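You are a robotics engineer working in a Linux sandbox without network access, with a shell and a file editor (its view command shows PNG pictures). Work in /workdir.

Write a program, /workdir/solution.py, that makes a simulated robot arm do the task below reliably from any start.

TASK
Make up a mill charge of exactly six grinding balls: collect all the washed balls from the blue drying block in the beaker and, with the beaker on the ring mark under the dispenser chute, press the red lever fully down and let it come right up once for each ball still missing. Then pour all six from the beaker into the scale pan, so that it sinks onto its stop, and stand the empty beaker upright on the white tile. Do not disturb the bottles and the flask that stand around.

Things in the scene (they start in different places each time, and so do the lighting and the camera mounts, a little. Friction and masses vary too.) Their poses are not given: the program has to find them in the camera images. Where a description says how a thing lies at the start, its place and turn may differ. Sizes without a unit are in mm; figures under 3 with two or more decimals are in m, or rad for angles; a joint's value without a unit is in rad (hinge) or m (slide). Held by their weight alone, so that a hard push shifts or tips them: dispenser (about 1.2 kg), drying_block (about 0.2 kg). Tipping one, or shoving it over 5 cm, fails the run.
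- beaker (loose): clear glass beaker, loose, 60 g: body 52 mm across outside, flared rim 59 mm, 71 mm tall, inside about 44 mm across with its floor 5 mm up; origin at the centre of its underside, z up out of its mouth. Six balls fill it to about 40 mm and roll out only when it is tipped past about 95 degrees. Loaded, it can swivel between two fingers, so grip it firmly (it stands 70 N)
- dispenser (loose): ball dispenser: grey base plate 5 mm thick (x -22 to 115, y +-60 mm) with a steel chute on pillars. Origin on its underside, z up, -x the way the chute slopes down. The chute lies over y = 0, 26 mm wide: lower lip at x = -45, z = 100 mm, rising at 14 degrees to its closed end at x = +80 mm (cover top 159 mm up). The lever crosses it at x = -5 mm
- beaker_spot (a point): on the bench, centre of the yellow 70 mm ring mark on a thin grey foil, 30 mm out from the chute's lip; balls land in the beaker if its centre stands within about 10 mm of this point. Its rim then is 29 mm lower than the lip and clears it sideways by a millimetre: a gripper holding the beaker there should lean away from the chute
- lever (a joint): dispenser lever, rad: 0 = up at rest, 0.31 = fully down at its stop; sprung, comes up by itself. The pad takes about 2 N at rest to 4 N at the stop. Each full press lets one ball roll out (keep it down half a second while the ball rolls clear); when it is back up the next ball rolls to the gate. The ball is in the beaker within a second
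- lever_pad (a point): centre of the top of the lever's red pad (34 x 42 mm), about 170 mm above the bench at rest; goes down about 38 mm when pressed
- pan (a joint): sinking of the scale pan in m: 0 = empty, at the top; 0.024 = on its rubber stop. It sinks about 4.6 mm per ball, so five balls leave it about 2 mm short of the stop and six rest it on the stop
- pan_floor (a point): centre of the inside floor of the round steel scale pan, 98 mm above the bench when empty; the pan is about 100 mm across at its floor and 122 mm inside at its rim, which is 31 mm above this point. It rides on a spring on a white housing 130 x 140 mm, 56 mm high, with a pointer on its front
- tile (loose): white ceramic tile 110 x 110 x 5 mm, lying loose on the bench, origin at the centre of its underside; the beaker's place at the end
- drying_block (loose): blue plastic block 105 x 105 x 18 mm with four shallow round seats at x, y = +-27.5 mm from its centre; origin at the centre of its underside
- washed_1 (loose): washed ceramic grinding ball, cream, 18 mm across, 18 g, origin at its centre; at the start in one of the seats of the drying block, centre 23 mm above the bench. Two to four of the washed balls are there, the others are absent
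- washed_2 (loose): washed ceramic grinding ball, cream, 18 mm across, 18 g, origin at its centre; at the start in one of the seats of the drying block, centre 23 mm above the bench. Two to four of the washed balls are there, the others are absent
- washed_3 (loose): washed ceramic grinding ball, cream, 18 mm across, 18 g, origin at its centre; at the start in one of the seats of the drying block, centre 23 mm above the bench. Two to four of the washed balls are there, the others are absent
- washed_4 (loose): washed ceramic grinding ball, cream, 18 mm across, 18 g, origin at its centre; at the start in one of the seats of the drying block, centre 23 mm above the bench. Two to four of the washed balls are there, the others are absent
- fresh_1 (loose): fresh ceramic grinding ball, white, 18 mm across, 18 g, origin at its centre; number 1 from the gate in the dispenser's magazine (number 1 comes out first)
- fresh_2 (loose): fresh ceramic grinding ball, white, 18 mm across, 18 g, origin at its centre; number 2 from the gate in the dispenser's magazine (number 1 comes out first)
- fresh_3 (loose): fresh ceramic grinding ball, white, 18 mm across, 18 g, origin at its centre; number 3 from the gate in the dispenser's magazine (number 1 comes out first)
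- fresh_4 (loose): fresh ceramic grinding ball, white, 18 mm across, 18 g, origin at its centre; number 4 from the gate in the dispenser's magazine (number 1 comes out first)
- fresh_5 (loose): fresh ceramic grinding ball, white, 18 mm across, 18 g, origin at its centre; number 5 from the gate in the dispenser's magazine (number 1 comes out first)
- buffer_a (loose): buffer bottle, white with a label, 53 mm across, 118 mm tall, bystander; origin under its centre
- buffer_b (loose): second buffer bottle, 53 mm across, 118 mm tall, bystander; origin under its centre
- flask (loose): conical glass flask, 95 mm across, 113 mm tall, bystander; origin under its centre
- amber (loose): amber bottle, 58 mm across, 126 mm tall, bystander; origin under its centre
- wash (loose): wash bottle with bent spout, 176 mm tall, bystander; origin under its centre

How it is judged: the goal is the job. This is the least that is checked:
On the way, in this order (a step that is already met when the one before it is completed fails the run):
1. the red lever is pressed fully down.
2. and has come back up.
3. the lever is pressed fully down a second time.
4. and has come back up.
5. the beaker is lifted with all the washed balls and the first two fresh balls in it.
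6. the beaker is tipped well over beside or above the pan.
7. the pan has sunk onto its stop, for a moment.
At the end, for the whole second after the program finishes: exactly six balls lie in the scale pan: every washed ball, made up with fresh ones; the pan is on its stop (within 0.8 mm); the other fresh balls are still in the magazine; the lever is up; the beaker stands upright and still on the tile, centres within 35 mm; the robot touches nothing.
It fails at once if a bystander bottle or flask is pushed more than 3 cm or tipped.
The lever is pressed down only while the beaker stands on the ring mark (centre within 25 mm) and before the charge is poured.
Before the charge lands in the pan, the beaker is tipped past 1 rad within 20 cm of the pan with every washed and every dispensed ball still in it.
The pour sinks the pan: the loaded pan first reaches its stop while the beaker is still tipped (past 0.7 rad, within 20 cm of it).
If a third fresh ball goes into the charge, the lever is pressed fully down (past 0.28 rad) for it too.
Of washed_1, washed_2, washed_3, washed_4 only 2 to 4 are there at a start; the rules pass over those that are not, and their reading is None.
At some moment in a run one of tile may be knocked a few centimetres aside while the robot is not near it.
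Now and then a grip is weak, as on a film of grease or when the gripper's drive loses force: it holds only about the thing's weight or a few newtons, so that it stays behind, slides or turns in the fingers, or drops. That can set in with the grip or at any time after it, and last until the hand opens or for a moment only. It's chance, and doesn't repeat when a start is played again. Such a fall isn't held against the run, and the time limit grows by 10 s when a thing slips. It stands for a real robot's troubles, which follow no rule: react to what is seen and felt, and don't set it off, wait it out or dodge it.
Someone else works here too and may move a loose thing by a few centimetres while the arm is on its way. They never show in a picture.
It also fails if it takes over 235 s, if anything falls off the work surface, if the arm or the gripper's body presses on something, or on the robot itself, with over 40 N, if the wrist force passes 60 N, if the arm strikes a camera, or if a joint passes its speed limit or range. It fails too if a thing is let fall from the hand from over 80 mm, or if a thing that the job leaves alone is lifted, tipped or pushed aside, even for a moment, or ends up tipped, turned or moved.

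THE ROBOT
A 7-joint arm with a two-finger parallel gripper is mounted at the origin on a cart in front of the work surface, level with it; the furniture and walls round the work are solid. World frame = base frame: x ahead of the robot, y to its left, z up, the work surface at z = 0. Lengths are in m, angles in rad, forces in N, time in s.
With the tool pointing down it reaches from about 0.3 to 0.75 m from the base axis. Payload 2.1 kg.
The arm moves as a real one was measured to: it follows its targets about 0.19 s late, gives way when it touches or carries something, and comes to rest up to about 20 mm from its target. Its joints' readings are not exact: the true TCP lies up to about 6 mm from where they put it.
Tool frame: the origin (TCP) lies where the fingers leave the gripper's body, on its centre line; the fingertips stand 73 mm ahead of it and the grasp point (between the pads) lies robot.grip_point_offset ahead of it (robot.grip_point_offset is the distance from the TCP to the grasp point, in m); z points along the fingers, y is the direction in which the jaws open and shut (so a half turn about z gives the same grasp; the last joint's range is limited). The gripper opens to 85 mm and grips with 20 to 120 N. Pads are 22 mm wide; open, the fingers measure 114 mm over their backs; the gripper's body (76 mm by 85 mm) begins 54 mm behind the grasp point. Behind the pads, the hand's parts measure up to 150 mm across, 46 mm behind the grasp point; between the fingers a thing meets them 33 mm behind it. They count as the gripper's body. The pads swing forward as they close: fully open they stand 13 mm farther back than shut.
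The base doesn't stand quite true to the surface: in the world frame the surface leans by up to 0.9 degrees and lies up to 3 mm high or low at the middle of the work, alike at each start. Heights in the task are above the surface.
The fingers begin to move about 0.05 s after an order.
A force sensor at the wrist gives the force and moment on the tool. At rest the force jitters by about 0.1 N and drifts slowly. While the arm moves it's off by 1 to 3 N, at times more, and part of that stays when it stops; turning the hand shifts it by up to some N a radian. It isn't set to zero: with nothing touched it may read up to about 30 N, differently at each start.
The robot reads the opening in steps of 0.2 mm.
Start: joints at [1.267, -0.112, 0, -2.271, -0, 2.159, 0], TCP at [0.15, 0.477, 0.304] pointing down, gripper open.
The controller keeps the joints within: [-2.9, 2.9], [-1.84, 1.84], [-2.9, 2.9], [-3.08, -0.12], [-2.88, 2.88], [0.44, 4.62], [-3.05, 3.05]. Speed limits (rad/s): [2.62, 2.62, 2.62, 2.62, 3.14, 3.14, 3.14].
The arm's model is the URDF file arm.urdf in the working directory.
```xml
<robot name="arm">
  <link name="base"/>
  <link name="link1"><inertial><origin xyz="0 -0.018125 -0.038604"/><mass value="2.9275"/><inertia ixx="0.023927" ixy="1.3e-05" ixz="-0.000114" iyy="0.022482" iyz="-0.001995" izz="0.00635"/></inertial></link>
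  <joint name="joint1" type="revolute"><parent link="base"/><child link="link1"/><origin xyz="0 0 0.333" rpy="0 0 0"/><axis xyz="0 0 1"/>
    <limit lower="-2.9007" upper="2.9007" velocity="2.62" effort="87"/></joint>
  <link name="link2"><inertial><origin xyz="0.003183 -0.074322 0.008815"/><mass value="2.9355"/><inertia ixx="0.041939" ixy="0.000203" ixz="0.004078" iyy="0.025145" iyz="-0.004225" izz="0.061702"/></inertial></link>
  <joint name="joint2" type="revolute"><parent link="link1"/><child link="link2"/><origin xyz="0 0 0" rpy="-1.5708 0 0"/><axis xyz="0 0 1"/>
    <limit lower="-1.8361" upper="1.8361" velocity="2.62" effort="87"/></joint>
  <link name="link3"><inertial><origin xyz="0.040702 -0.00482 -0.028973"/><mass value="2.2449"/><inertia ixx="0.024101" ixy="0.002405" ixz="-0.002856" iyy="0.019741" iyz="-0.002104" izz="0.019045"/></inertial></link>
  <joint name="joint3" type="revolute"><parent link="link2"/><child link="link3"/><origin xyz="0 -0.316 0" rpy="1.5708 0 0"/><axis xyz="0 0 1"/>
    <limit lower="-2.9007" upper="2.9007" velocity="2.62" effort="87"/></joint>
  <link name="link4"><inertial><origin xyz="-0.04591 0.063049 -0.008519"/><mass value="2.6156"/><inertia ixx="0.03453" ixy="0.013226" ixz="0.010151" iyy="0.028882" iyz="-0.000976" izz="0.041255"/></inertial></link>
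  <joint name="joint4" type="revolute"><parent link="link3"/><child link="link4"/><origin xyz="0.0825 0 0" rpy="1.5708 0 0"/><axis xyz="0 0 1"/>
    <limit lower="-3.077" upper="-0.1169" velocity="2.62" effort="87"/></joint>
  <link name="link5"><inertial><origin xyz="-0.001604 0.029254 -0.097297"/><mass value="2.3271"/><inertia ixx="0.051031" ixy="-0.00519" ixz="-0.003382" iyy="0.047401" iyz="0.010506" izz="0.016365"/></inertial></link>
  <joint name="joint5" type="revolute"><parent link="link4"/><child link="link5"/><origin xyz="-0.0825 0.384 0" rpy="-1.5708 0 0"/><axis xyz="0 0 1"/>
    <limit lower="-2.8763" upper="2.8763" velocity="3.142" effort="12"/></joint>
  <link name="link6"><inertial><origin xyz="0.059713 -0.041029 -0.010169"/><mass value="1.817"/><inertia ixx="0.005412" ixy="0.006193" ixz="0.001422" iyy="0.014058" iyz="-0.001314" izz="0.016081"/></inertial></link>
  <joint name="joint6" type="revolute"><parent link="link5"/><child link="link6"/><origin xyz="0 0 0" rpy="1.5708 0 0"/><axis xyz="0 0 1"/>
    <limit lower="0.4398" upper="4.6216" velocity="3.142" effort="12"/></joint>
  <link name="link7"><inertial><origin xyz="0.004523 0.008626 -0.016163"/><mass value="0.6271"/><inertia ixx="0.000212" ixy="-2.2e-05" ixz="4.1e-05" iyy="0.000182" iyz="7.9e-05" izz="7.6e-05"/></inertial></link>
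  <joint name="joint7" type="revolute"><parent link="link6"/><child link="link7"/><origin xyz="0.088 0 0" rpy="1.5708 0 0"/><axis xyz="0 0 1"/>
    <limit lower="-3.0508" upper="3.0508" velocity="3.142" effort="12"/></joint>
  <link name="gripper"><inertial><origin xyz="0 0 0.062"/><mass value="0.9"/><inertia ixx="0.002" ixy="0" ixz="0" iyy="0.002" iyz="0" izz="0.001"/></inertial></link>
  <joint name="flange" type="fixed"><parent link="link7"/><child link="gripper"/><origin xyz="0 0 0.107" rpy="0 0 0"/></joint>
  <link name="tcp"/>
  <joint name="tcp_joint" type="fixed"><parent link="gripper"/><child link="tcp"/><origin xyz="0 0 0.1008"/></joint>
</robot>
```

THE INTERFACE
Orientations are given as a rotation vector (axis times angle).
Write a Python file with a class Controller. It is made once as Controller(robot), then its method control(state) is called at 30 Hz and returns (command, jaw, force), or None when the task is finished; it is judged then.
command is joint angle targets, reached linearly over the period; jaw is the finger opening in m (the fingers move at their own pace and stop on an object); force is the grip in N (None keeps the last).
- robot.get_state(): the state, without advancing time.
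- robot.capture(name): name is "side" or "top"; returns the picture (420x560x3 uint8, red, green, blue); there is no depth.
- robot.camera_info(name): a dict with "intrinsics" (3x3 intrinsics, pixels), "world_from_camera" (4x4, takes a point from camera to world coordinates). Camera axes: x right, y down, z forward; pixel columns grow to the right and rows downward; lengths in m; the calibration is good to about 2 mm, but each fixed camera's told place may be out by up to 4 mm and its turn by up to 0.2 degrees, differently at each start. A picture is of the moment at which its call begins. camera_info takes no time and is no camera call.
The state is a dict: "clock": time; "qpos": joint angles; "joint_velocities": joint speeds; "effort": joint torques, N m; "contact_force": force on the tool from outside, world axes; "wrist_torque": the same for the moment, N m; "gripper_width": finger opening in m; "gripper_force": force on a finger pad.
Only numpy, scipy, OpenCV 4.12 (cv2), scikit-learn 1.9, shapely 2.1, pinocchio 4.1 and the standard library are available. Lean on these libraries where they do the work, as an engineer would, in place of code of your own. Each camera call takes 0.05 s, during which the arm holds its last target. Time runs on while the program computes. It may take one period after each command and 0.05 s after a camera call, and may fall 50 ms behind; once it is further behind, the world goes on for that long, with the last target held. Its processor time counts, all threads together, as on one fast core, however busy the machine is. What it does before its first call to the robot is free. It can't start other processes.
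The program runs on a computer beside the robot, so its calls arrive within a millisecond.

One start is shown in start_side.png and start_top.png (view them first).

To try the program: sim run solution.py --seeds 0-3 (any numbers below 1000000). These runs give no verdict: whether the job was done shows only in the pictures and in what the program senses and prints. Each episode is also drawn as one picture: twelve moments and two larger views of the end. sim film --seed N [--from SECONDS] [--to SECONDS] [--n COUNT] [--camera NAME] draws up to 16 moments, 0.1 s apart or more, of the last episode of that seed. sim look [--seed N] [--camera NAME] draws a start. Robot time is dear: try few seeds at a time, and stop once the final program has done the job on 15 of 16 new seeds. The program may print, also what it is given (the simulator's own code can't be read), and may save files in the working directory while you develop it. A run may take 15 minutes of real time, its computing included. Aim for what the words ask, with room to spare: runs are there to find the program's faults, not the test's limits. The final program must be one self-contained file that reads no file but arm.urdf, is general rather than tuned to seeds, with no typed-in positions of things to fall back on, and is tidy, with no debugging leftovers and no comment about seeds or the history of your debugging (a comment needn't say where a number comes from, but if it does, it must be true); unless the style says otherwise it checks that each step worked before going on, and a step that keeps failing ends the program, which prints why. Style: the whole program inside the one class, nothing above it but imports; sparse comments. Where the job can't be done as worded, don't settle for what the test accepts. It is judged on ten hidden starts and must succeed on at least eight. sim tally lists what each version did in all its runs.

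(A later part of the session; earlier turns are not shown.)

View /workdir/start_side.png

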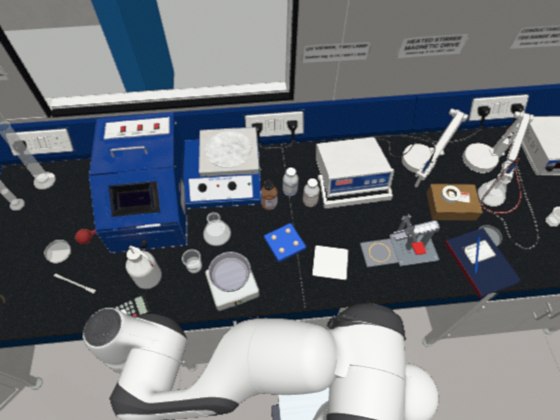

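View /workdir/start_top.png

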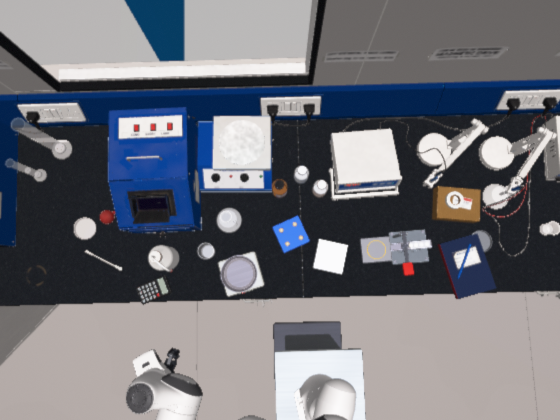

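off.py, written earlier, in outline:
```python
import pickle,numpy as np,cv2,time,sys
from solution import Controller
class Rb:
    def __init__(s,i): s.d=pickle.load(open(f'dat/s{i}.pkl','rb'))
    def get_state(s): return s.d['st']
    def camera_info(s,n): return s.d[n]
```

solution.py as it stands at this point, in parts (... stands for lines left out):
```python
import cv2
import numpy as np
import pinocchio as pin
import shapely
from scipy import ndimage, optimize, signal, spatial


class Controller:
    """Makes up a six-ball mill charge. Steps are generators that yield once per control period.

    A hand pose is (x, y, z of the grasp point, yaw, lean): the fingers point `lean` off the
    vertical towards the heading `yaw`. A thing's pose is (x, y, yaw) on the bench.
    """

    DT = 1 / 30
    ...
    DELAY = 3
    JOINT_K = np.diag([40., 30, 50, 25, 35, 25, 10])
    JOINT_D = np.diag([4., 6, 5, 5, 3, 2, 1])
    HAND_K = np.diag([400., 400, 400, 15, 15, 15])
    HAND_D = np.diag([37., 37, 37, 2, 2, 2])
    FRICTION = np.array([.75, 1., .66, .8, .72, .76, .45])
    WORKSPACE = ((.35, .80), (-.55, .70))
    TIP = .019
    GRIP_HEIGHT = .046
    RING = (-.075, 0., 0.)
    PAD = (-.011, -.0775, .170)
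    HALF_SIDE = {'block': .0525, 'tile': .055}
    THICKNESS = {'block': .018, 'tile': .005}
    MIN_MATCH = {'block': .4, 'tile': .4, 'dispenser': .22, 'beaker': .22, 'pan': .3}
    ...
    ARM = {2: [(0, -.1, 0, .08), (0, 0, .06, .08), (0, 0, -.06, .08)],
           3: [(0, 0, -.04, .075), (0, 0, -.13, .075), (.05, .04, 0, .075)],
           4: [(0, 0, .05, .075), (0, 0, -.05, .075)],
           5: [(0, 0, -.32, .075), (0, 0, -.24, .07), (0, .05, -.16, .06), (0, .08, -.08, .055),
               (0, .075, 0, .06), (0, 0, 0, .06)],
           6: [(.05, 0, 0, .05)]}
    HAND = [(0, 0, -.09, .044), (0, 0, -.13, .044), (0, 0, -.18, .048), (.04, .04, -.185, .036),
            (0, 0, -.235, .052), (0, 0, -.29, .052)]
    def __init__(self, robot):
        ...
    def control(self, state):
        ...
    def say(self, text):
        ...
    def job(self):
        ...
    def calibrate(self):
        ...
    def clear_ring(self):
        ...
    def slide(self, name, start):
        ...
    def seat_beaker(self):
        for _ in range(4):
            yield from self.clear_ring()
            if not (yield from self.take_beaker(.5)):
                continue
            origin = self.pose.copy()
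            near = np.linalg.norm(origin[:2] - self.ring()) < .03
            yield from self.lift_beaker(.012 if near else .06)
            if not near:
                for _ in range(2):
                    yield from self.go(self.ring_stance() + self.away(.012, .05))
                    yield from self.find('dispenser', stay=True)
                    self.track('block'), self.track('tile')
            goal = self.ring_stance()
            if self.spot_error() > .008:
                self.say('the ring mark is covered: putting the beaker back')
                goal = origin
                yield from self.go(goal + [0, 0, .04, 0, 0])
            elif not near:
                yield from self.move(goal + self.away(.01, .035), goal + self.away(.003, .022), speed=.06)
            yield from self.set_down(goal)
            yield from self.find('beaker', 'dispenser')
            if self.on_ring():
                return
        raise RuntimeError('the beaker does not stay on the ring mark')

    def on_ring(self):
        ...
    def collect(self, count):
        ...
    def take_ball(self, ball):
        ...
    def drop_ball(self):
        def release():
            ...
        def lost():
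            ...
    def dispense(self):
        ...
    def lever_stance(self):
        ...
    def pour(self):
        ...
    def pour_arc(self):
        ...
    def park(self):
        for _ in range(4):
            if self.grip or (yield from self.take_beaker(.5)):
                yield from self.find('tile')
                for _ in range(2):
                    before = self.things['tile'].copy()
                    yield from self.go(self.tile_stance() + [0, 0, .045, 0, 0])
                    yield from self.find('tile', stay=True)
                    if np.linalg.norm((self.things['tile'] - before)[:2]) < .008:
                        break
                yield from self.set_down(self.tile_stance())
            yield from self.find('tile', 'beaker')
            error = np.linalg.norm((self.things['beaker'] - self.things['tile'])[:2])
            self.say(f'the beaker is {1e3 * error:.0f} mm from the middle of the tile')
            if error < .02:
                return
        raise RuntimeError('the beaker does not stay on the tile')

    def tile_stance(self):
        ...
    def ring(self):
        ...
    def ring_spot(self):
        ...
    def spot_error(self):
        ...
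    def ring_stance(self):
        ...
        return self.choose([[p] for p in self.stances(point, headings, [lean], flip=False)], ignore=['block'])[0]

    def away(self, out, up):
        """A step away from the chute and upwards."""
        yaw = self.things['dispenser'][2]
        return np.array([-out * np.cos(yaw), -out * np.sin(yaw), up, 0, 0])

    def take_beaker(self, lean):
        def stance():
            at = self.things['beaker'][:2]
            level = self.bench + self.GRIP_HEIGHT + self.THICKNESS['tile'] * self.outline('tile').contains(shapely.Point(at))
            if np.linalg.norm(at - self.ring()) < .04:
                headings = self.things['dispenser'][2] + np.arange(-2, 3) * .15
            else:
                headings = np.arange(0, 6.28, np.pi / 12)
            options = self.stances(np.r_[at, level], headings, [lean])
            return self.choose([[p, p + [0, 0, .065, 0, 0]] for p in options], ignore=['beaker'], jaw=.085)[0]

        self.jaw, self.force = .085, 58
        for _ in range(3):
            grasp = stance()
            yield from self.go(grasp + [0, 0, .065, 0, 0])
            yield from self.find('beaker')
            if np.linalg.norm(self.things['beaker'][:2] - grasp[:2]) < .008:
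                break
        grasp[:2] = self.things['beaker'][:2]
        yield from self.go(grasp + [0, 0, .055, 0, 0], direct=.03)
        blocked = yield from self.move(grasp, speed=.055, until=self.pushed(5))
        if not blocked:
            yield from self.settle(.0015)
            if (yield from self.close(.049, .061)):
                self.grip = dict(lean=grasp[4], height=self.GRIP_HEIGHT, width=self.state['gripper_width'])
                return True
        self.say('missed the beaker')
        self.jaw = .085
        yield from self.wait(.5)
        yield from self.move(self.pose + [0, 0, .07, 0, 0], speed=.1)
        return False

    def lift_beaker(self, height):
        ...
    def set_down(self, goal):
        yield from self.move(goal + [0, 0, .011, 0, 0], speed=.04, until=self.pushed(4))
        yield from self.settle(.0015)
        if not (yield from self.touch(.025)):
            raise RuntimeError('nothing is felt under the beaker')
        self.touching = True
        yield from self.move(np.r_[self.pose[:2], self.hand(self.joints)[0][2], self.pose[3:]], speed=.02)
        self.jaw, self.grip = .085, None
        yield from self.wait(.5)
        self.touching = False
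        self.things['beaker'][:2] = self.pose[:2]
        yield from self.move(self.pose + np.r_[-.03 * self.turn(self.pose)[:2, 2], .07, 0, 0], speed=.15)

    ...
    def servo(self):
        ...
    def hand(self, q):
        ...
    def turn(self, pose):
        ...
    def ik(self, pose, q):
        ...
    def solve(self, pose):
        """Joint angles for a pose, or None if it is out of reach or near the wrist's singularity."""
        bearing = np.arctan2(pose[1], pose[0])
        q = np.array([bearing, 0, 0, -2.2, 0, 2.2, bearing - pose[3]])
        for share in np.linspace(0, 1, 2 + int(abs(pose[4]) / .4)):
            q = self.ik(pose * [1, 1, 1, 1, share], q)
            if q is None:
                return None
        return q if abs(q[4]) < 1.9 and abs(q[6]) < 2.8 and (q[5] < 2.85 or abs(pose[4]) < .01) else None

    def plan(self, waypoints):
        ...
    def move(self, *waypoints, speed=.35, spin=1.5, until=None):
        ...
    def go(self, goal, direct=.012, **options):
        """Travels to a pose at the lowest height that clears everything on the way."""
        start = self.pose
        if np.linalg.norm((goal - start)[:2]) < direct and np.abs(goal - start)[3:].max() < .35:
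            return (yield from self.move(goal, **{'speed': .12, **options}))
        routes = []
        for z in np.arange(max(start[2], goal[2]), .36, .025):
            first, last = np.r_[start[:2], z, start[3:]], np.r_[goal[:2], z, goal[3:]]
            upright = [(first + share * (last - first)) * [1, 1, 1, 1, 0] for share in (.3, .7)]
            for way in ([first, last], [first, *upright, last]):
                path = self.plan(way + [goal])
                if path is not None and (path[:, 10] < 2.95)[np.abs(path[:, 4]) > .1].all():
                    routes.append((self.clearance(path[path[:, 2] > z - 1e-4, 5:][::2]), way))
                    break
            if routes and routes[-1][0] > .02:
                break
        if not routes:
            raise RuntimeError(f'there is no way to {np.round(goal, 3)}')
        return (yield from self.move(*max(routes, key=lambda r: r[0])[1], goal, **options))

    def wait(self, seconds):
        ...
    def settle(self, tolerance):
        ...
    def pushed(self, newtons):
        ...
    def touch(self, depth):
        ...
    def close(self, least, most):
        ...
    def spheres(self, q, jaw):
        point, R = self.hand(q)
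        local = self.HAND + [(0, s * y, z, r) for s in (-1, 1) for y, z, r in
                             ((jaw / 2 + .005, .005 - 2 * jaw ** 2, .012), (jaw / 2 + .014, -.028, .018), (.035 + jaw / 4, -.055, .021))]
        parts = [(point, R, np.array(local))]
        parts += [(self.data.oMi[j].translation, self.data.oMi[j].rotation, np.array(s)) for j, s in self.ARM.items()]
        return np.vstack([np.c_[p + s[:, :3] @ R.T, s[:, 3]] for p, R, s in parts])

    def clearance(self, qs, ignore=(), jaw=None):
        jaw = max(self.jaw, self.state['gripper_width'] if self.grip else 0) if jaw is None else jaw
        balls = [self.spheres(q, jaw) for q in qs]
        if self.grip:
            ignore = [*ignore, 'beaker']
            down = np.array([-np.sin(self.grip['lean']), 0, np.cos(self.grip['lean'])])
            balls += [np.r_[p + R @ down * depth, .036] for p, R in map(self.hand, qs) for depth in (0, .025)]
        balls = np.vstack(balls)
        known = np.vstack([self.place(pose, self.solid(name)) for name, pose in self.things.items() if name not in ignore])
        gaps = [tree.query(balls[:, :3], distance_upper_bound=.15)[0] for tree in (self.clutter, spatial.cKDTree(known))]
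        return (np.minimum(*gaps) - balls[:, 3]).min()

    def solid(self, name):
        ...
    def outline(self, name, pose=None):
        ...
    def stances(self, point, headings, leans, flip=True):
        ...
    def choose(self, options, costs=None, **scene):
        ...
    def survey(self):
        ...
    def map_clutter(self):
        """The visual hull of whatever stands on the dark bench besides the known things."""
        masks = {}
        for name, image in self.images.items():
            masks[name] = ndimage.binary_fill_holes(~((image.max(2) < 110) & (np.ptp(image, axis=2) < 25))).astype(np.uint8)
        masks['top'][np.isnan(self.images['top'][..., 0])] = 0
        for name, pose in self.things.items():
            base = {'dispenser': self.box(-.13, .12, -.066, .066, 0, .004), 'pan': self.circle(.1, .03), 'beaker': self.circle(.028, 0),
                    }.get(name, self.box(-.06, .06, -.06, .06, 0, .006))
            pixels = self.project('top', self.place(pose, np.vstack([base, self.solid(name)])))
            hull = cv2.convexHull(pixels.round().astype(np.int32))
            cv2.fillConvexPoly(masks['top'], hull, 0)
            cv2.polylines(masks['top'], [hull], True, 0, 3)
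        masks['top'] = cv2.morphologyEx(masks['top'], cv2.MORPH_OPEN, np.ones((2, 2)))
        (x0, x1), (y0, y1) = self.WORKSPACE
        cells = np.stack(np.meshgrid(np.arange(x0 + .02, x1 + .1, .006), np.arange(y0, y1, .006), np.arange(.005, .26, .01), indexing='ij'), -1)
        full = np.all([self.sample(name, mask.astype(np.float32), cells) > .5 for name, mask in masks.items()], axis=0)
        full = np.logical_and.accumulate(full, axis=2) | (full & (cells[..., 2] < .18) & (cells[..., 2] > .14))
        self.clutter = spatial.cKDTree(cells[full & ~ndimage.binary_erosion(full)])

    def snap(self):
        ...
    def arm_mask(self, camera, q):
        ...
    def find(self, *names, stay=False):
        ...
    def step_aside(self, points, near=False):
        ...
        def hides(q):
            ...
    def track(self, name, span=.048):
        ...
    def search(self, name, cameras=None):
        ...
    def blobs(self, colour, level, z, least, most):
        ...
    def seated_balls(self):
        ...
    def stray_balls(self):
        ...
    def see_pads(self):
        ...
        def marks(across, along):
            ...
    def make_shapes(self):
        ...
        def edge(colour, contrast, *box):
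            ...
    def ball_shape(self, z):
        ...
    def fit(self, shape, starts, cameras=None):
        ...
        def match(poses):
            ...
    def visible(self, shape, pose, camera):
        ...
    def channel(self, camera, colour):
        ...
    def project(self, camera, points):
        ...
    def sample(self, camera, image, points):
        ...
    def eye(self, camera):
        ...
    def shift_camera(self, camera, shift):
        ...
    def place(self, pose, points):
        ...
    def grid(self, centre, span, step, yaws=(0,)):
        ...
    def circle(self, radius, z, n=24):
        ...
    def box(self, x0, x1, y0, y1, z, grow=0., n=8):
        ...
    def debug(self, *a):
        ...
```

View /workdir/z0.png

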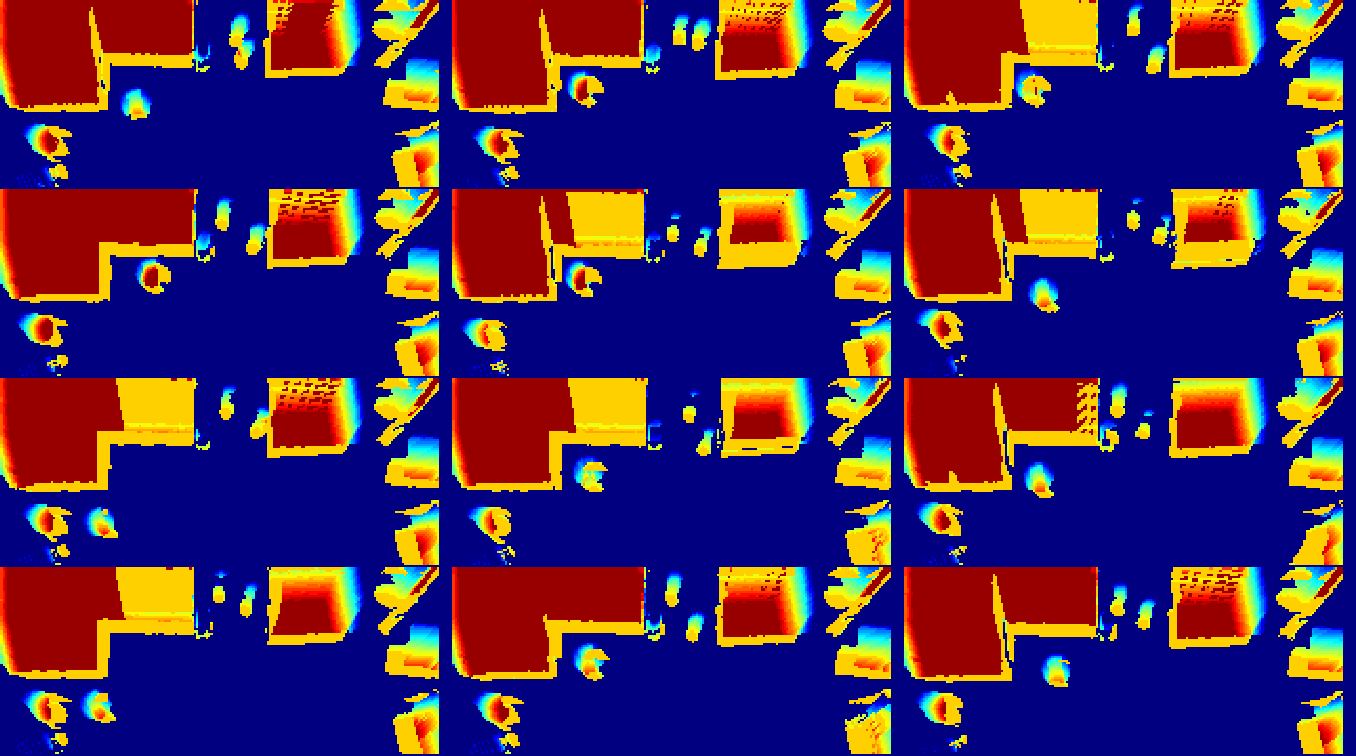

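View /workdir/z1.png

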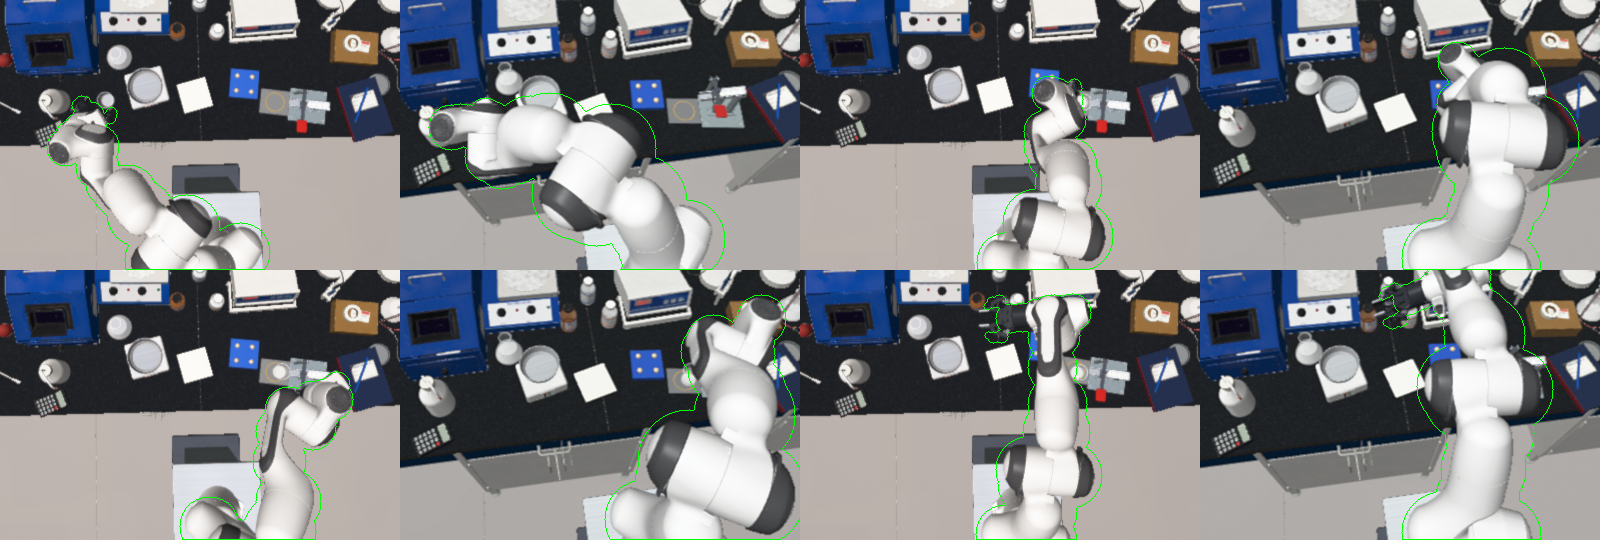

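```bash
cd /workdir; python - <<'E'
s=open('solution.py').read()
s=s.replace("""            masks[name] = ndimage.binary_fill_holes(~((image.max(2) < 110) & (np.ptp(image, axis=2) < 25))).astype(np.uint8)
""","""            bench = (image.max(2) < 110) & (np.ptp(image, axis=2) < 20)
            masks[name] = np.uint8(~bench | ndimage.binary_dilation(self.channel(name, 'yellow') > 30, iterations=3) & (image.max(2) < 150))
            masks[name] = np.uint8(ndimage.binary_fill_holes(masks[name]))
""")
s=s.replace("""        full = np.logical_and.accumulate(full, axis=2) | (full & (cells[..., 2] < .18) & (cells[..., 2] > .14))
""","""        full = np.logical_and.accumulate(full, axis=2)
""")
open('solution.py','w').write(s)
E
cat > off2.py <<'E'
from off import *
ims=[]
for i in (0,3,4,6,16,20,25,33,39,42,45,47):
    c=Controller(Rb(i));c.survey();c.jaw=.078;at=c.things['beaker'][:2]
    g=c.choose([[p,p+[0,0,.065,0,0]] for p in c.stances(np.r_[at,.046],np.arange(0,6.28,np.pi/12),[.5,.7])],ignore=['beaker'])
    q=c.solve(g[0]);S=c.spheres(q,.078);d,k=c.clutter.query(S[:,:3]);j=np.argmin(d-S[:,3])
    print(i,g[0][3:].round(2),'%.3f'%c.clearance([c.solve(p) for p in g],['beaker']),j,'%.3f'%(d-S[:,3])[j],c.clutter.data[k[j]].round(3))
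    z=cv2.resize(c.robot.capture('top')[170:320,130:300,::-1],None,fx=2,fy=2,interpolation=cv2.INTER_CUBIC);U=lambda p:tuple(((c.project('top',p)-[130,170]+.5)*2).astype(int).tolist())
    for s in S[:12]: cv2.circle(z,U(s[:3]),int(s[3]*900/(1.68-s[2])),(0,255,0))
    cv2.circle(z,U(c.clutter.data[k[j]]),3,(0,0,255),-1)
    H=np.zeros((90,115));P=c.clutter.data;P=P[P[:,1]>.02];np.maximum.at(H,(((.9-P[:,0])/.006).round().astype(int).clip(0,89),((.7-P[:,1])/.006).round().astype(int)),P[:,2])
    ims.append(np.vstack([z,cv2.resize(cv2.applyColorMap((H*980).astype(np.uint8),cv2.COLORMAP_JET),(340,266),interpolation=0)]))
cv2.imwrite('z0.png',np.vstack([np.hstack(ims[j:j+4]) for j in range(0,12,4)]))
E
python off2.py
```

View /workdir/z0.png

```text
0 [1.57 0.5 ] 0.034 9 0.041 [0.49  0.536 0.055]
3 [1.31 0.5 ] 0.020 11 0.020 [0.604 0.446 0.095]
4 [ 2.09 -0.7 ] 0.017 10 0.023 [0.616 0.356 0.065]
6 [ 2.36 -0.5 ] 0.000 11 0.002 [0.622 0.422 0.095]
16 [ 1.83 -0.5 ] 0.001 3 0.002 [0.598 0.494 0.185]
20 [0.  0.7] 0.028 8 0.028 [0.49  0.524 0.085]
25 [-0.79  0.5 ] 0.029 8 0.029 [0.484 0.548 0.095]
33 [1.31 0.7 ] 0.031 10 0.031 [0.598 0.434 0.065]
39 [ 2.62 -0.7 ] 0.002 11 0.021 [0.49  0.542 0.085]
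42 [ 2.09 -0.5 ] 0.005 2 0.005 [0.496 0.398 0.185]
45 [-1.05 -0.5 ] 0.018 4 0.018 [0.61  0.428 0.255]
47 [ 1.83 -0.5 ] 0.032 11 0.039 [0.61  0.428 0.095]
```

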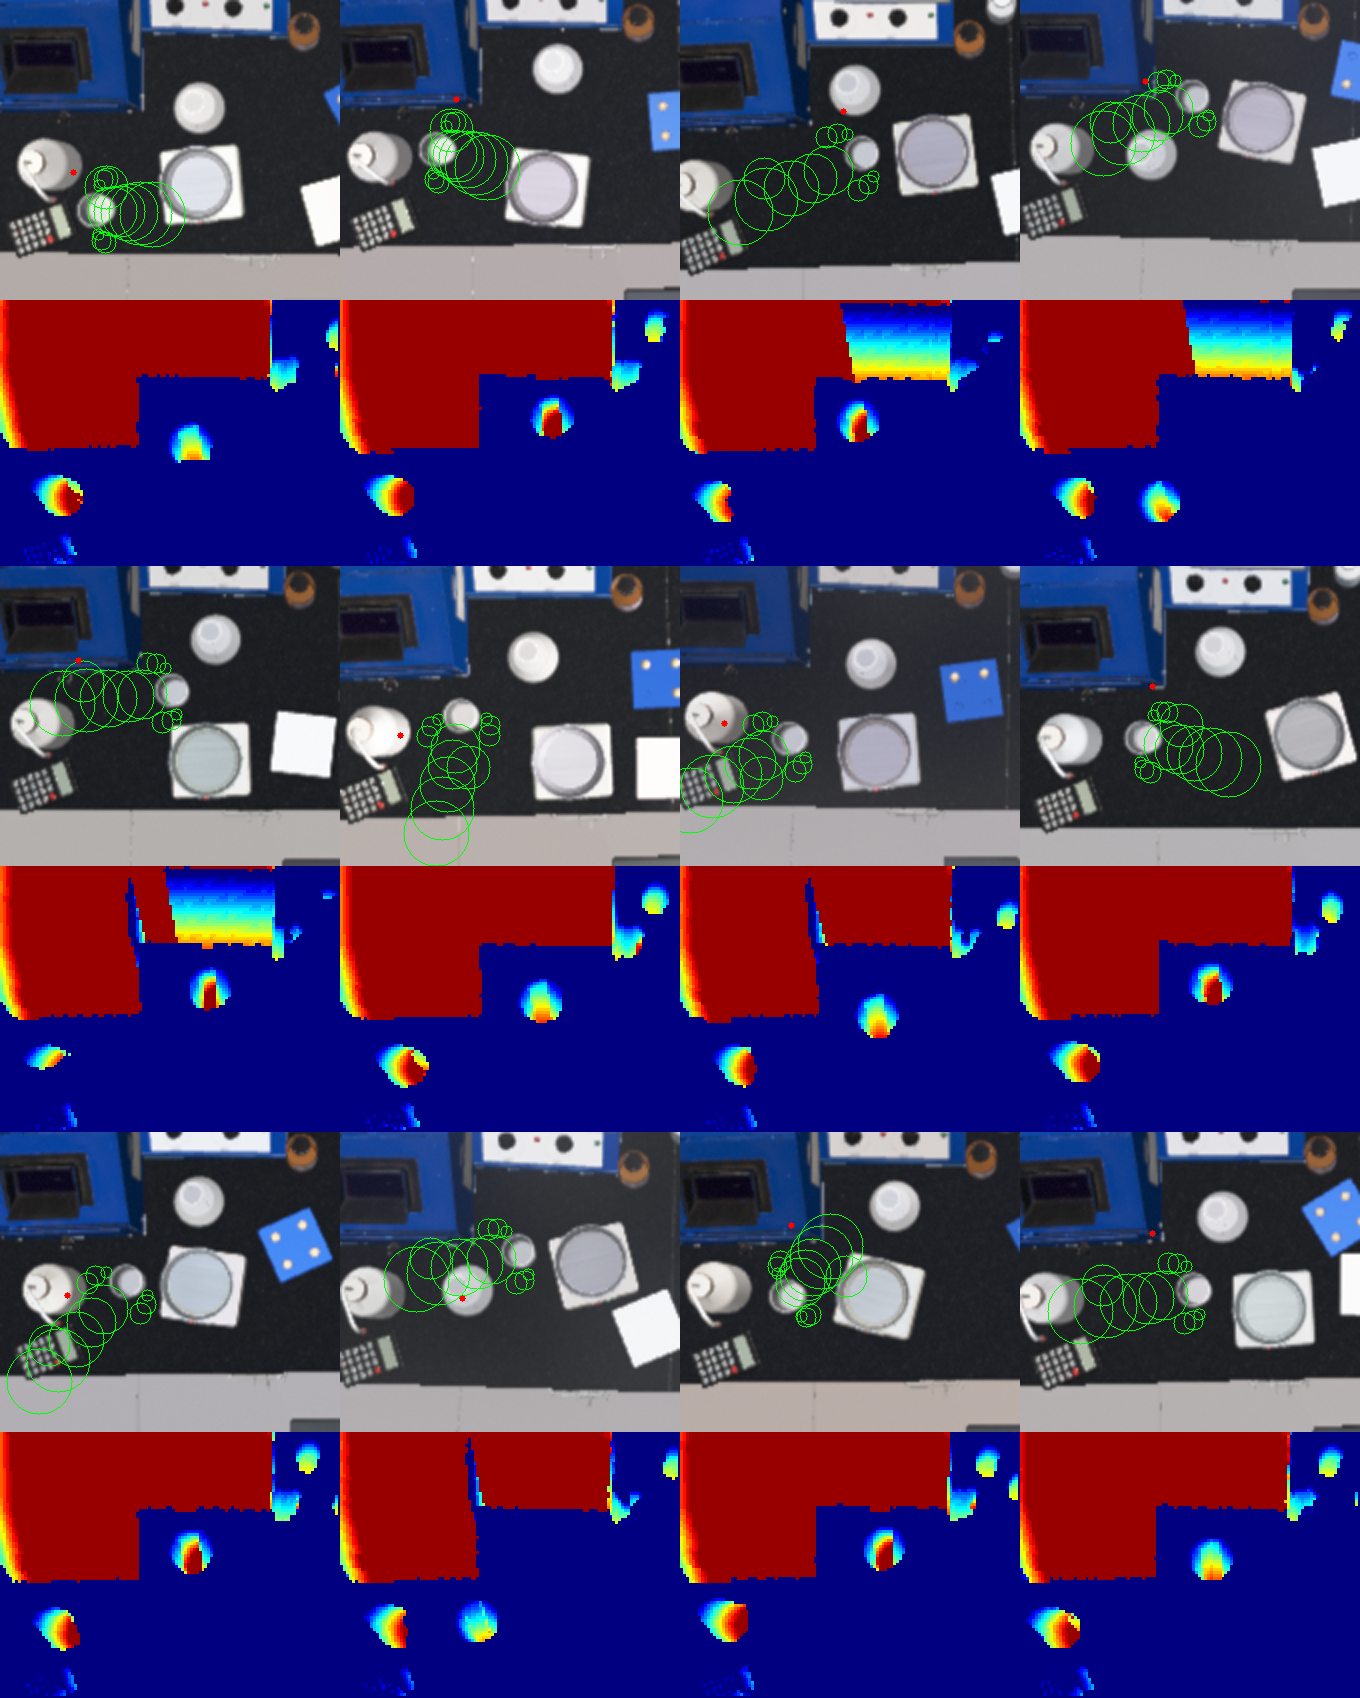

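```bash
cd /workdir; python - <<'E'
s=open('solution.py').read()
a=s.index("        masks = {}\n");b=s.index("        for name, pose in self.things.items():\n            base")
s=s[:a]+'''        masks, white = {}, {}
        for name, image in self.images.items():
            light = np.nan_to_num(image.max(2), nan=255)
            bench = ndimage.grey_opening(ndimage.median_filter(light, 3), 41).clip(0, 85)
            mask = (light > bench + 28) | (np.ptp(image, axis=2) > 20)
            mask |= ndimage.binary_dilation(self.channel(name, 'yellow') > 30, iterations=3) & (light < 150)
            masks[name], white[name] = np.uint8(ndimage.binary_fill_holes(mask)), image.min(2) > 130
        masks['top'][np.isnan(self.images['top'][..., 0])] = 0
'''+s[b:]
a=s.index("        masks['top'] = cv2.morph");b=s.index("    def snap")
s=s[:a]+'''        bulky = cv2.morphologyEx(masks['top'], cv2.MORPH_OPEN, np.ones((5, 5)))
        white['top'] &= masks['top'] > ndimage.maximum_filter(bulky, 3)
        white['side'] = ndimage.maximum_filter(white['side'], 3)
        masks['top'] = bulky
        (x0, x1), (y0, y1) = self.WORKSPACE
        cells = np.stack(np.meshgrid(np.arange(x0 + .02, x1 + .1, .006), np.arange(y0, y1, .006), np.arange(.005, .26, .01), indexing='ij'), -1)
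        full, thin = (np.all([self.sample(name, np.float32(m), cells) > .5 for name, m in views.items()], axis=0) for views in (masks, white))
        full = np.logical_and.accumulate(full, axis=2)
        # Small footprints are bottles, at most 176 mm tall; thin white shapes that high are a spout.
        labels, _ = ndimage.label(full[..., 0])
        full &= (np.bincount(labels.ravel())[labels] > 350)[..., None] | (cells[..., 2] < .18)
        full |= thin & (abs(cells[..., 2] - .15) < .03)
        self.clutter = spatial.cKDTree(cells[full & ~ndimage.binary_erosion(full)])

'''+s[b:]
s=s.replace("""        return q if abs(q[4]) < 1.9 and abs(q[6]) < 2.8 and (q[5] < 2.85 or abs(pose[4]) < .01) else None
""","""        return q if abs(q[4]) < 1.9 and abs(q[6]) < 2.8 and (q[5] < 2.98 or abs(pose[4]) < .01) else None
""").replace("(path[:, 10] < 2.95)","(path[:, 10] < 3.02)")
s=s.replace("def take_beaker(self, lean)","def take_beaker(self, *leans)").replace("headings, [lean])\n            return self.choose([[p, p + [0, 0, .065, 0, 0]] for p in options], ignore=['beaker'], jaw=.085)[0]","headings, leans)\n            costs = [.01 * abs(abs(p[4]) - leans[0]) for p in options]\n            return self.choose([[p, p + [0, 0, .065, 0, 0]] for p in options], costs, ignore=['beaker'])[0]")
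s=s.replace("self.jaw, self.force = .085, 58","self.jaw, self.force = .08, 58").replace("take_beaker(.5)):\n                continue","take_beaker(.55, .36, .75)):\n                continue").replace("self.jaw = .085\n","self.jaw = .08\n").replace("self.jaw, self.grip = .085","self.jaw, self.grip = .08")
s=s.replace("def clearance(self, qs, ignore=(), jaw=None):\n        jaw = max(self.jaw, self.state['gripper_width'] if self.grip else 0) if jaw is None else jaw","def clearance(self, qs, ignore=()):\n        jaw = self.state['gripper_width'] if self.grip else self.jaw")
open('solution.py','w').write(s)
E
sed -i 's/\[.5,.7\]/[.55,.36,.75]/;s/\.078/.08/g' off2.py; python off2.py
cat > mkdev.py <<'E'
s=open('solution.py').read().replace('class Controller:','class Base:')
s+='''

import pickle,os,sys
class Controller(Base):
    def __init__(s,robot):
        s.log=[];s.pics=[];s.tr=[];s.said=[]
        super().__init__(robot); s.key='%.5f'%robot.camera_info('top')['world_from_camera'][0,3]
    def say(s,t): s.said.append((s.state['clock'],t)); super().say(t)
    def snap(s):
        super().snap()
        s.pics.append(dict(t=s.state['clock'],q=s.joints,w=s.state['gripper_width'],im={n:np.nan_to_num(v,nan=0).astype(np.uint8) for n,v in s.images.items()},things={k:v.copy() for k,v in s.things.items()},cams={k:v.copy() for k,v in s.cameras.items()},step=s.step()))
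    def step(s):
        f=sys._getframe();n=[]
        while f: n.append(f.f_code.co_name); f=f.f_back
        return n
    def track(s,name,*a):
        s.last=None;fit=s.fit
        def spy(*a):
            s.last=fit(*a); return s.last
        s.fit=spy; old=s.things[name].copy(); ok=super().track(name,*a); del s.fit
        s.tr.append((s.state['clock'],name,ok,old,s.last,[s.visible(s.shapes[name],old,c) for c in s.cameras])); return ok
    def control(s,st):
        try: o=super().control(st)
        except Exception:
            import traceback; print(traceback.format_exc()); o=None
        g=s.script;n=[]
        while g is not None: n.append(g.__name__); g=g.gi_yieldfrom
        s.log.append(dict(st,p=s.hand(s.joints)[0],pref=s.pose.copy(),q=s.joints,step=n,bench=s.bench,jaw=s.jaw))
        if o is None:
            os.makedirs('runs',exist_ok=True);pickle.dump(dict(log=s.log,pics=s.pics,tr=s.tr,said=s.said,clutter=s.clutter.data),open('runs/%s.pkl'%s.key,'wb'));print('key',s.key)
        return o
'''
open('dev.py','w').write(s)
E
python mkdev.py; sim run dev.py --seeds 2
```

View /workdir/z0.png

```text
0 [1.31 0.36] 0.042 6 0.042 [0.388 0.554 0.055]
3 [1.05 0.36] 0.021 10 0.021 [0.598 0.452 0.075]
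4 [ 2.09 -0.75] 0.017 10 0.023 [0.616 0.356 0.065]
6 [1.83 0.36] 0.005 10 0.058 [0.658 0.422 0.075]
16 [0.   0.36] 0.014 7 0.043 [0.604 0.422 0.075]
20 [1.05 0.36] 0.033 10 0.033 [0.604 0.416 0.075]
25 [1.83 0.36] 0.028 3 0.056 [0.598 0.422 0.235]
33 [1.05 0.36] 0.035 10 0.035 [0.598 0.428 0.075]
39 [1.05 0.36] 0.005 10 0.039 [0.61  0.422 0.075]
42 [0.79 0.36] 0.005 7 0.015 [0.52  0.38  0.075]
45 [1.05 0.36] 0.032 10 0.046 [0.604 0.464 0.075]
47 [ 1.83 -0.36] 0.031 11 0.043 [0.61  0.434 0.095]
seed 2: ran (35.65 s, 1.22 s of it while the program computed)
  peaks (forces smoothed over 0.04 s; joint_speed as a share of its limit): {'wrist_N': 4.07, 'joint_speed': 0.63}; upsets: ['beaker was moved 19 mm at 15.5 s']
  printed:
      9.8 s  calibrated to 0.3 mm: [-1.   2.3 -0.5 -1.8 25.3  4.7  0.   3.9  1.5]
     11.8 s  4 washed balls
     34.2 s  the beaker is 13 mm from the middle of the ring
    Traceback (most recent call last):
      File "/workdir/dev.py", line 914, in control
        try: o=super().control(st)
               ~~~~~~~~~~~~~~~^^^^
      File "/workdir/dev.py", line 73, in control
        next(self.script)
        ~~~~^^^^^^^^^^^^^
      File "/workdir/dev.py", line 94, in job
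        yield from self.seat_beaker()
      File "/workdir/dev.py", line 188, in seat_beaker
        if not (yield from self.take_beaker(.55, .36, .75)):
                ^^^^^^^^^^^^^^^^^^^^^^^^^^^^^^^^^^^^^^^^^^
      File "/workdir/dev.py", line 414, in take_beaker
        grasp = stance()
      File "/workdir/dev.py", line 410, in stance
        return self.choose([[p, p + [0, 0, .065, 0, 0]] for p in options], costs, ignore=['beaker'])[0]
               ~~~~~~~~~~~^^^^^^^^^^^^^^^^^^^^^^^^^^^^^^^^^^^^^^^^^^^^^^^^^^^^^^^^^^^^^^^^^^^^^^^^^^
      File "/workdir/dev.py", line 642, in choose
        qs = [self.solve(pose) for pose in options[i]]
                                           ~~~~~~~^^^
    IndexError: list index out of range
    
    key 0.45002
seed 2 drawn, picture: /workdir/pics/film_56_2.png
1 run
```

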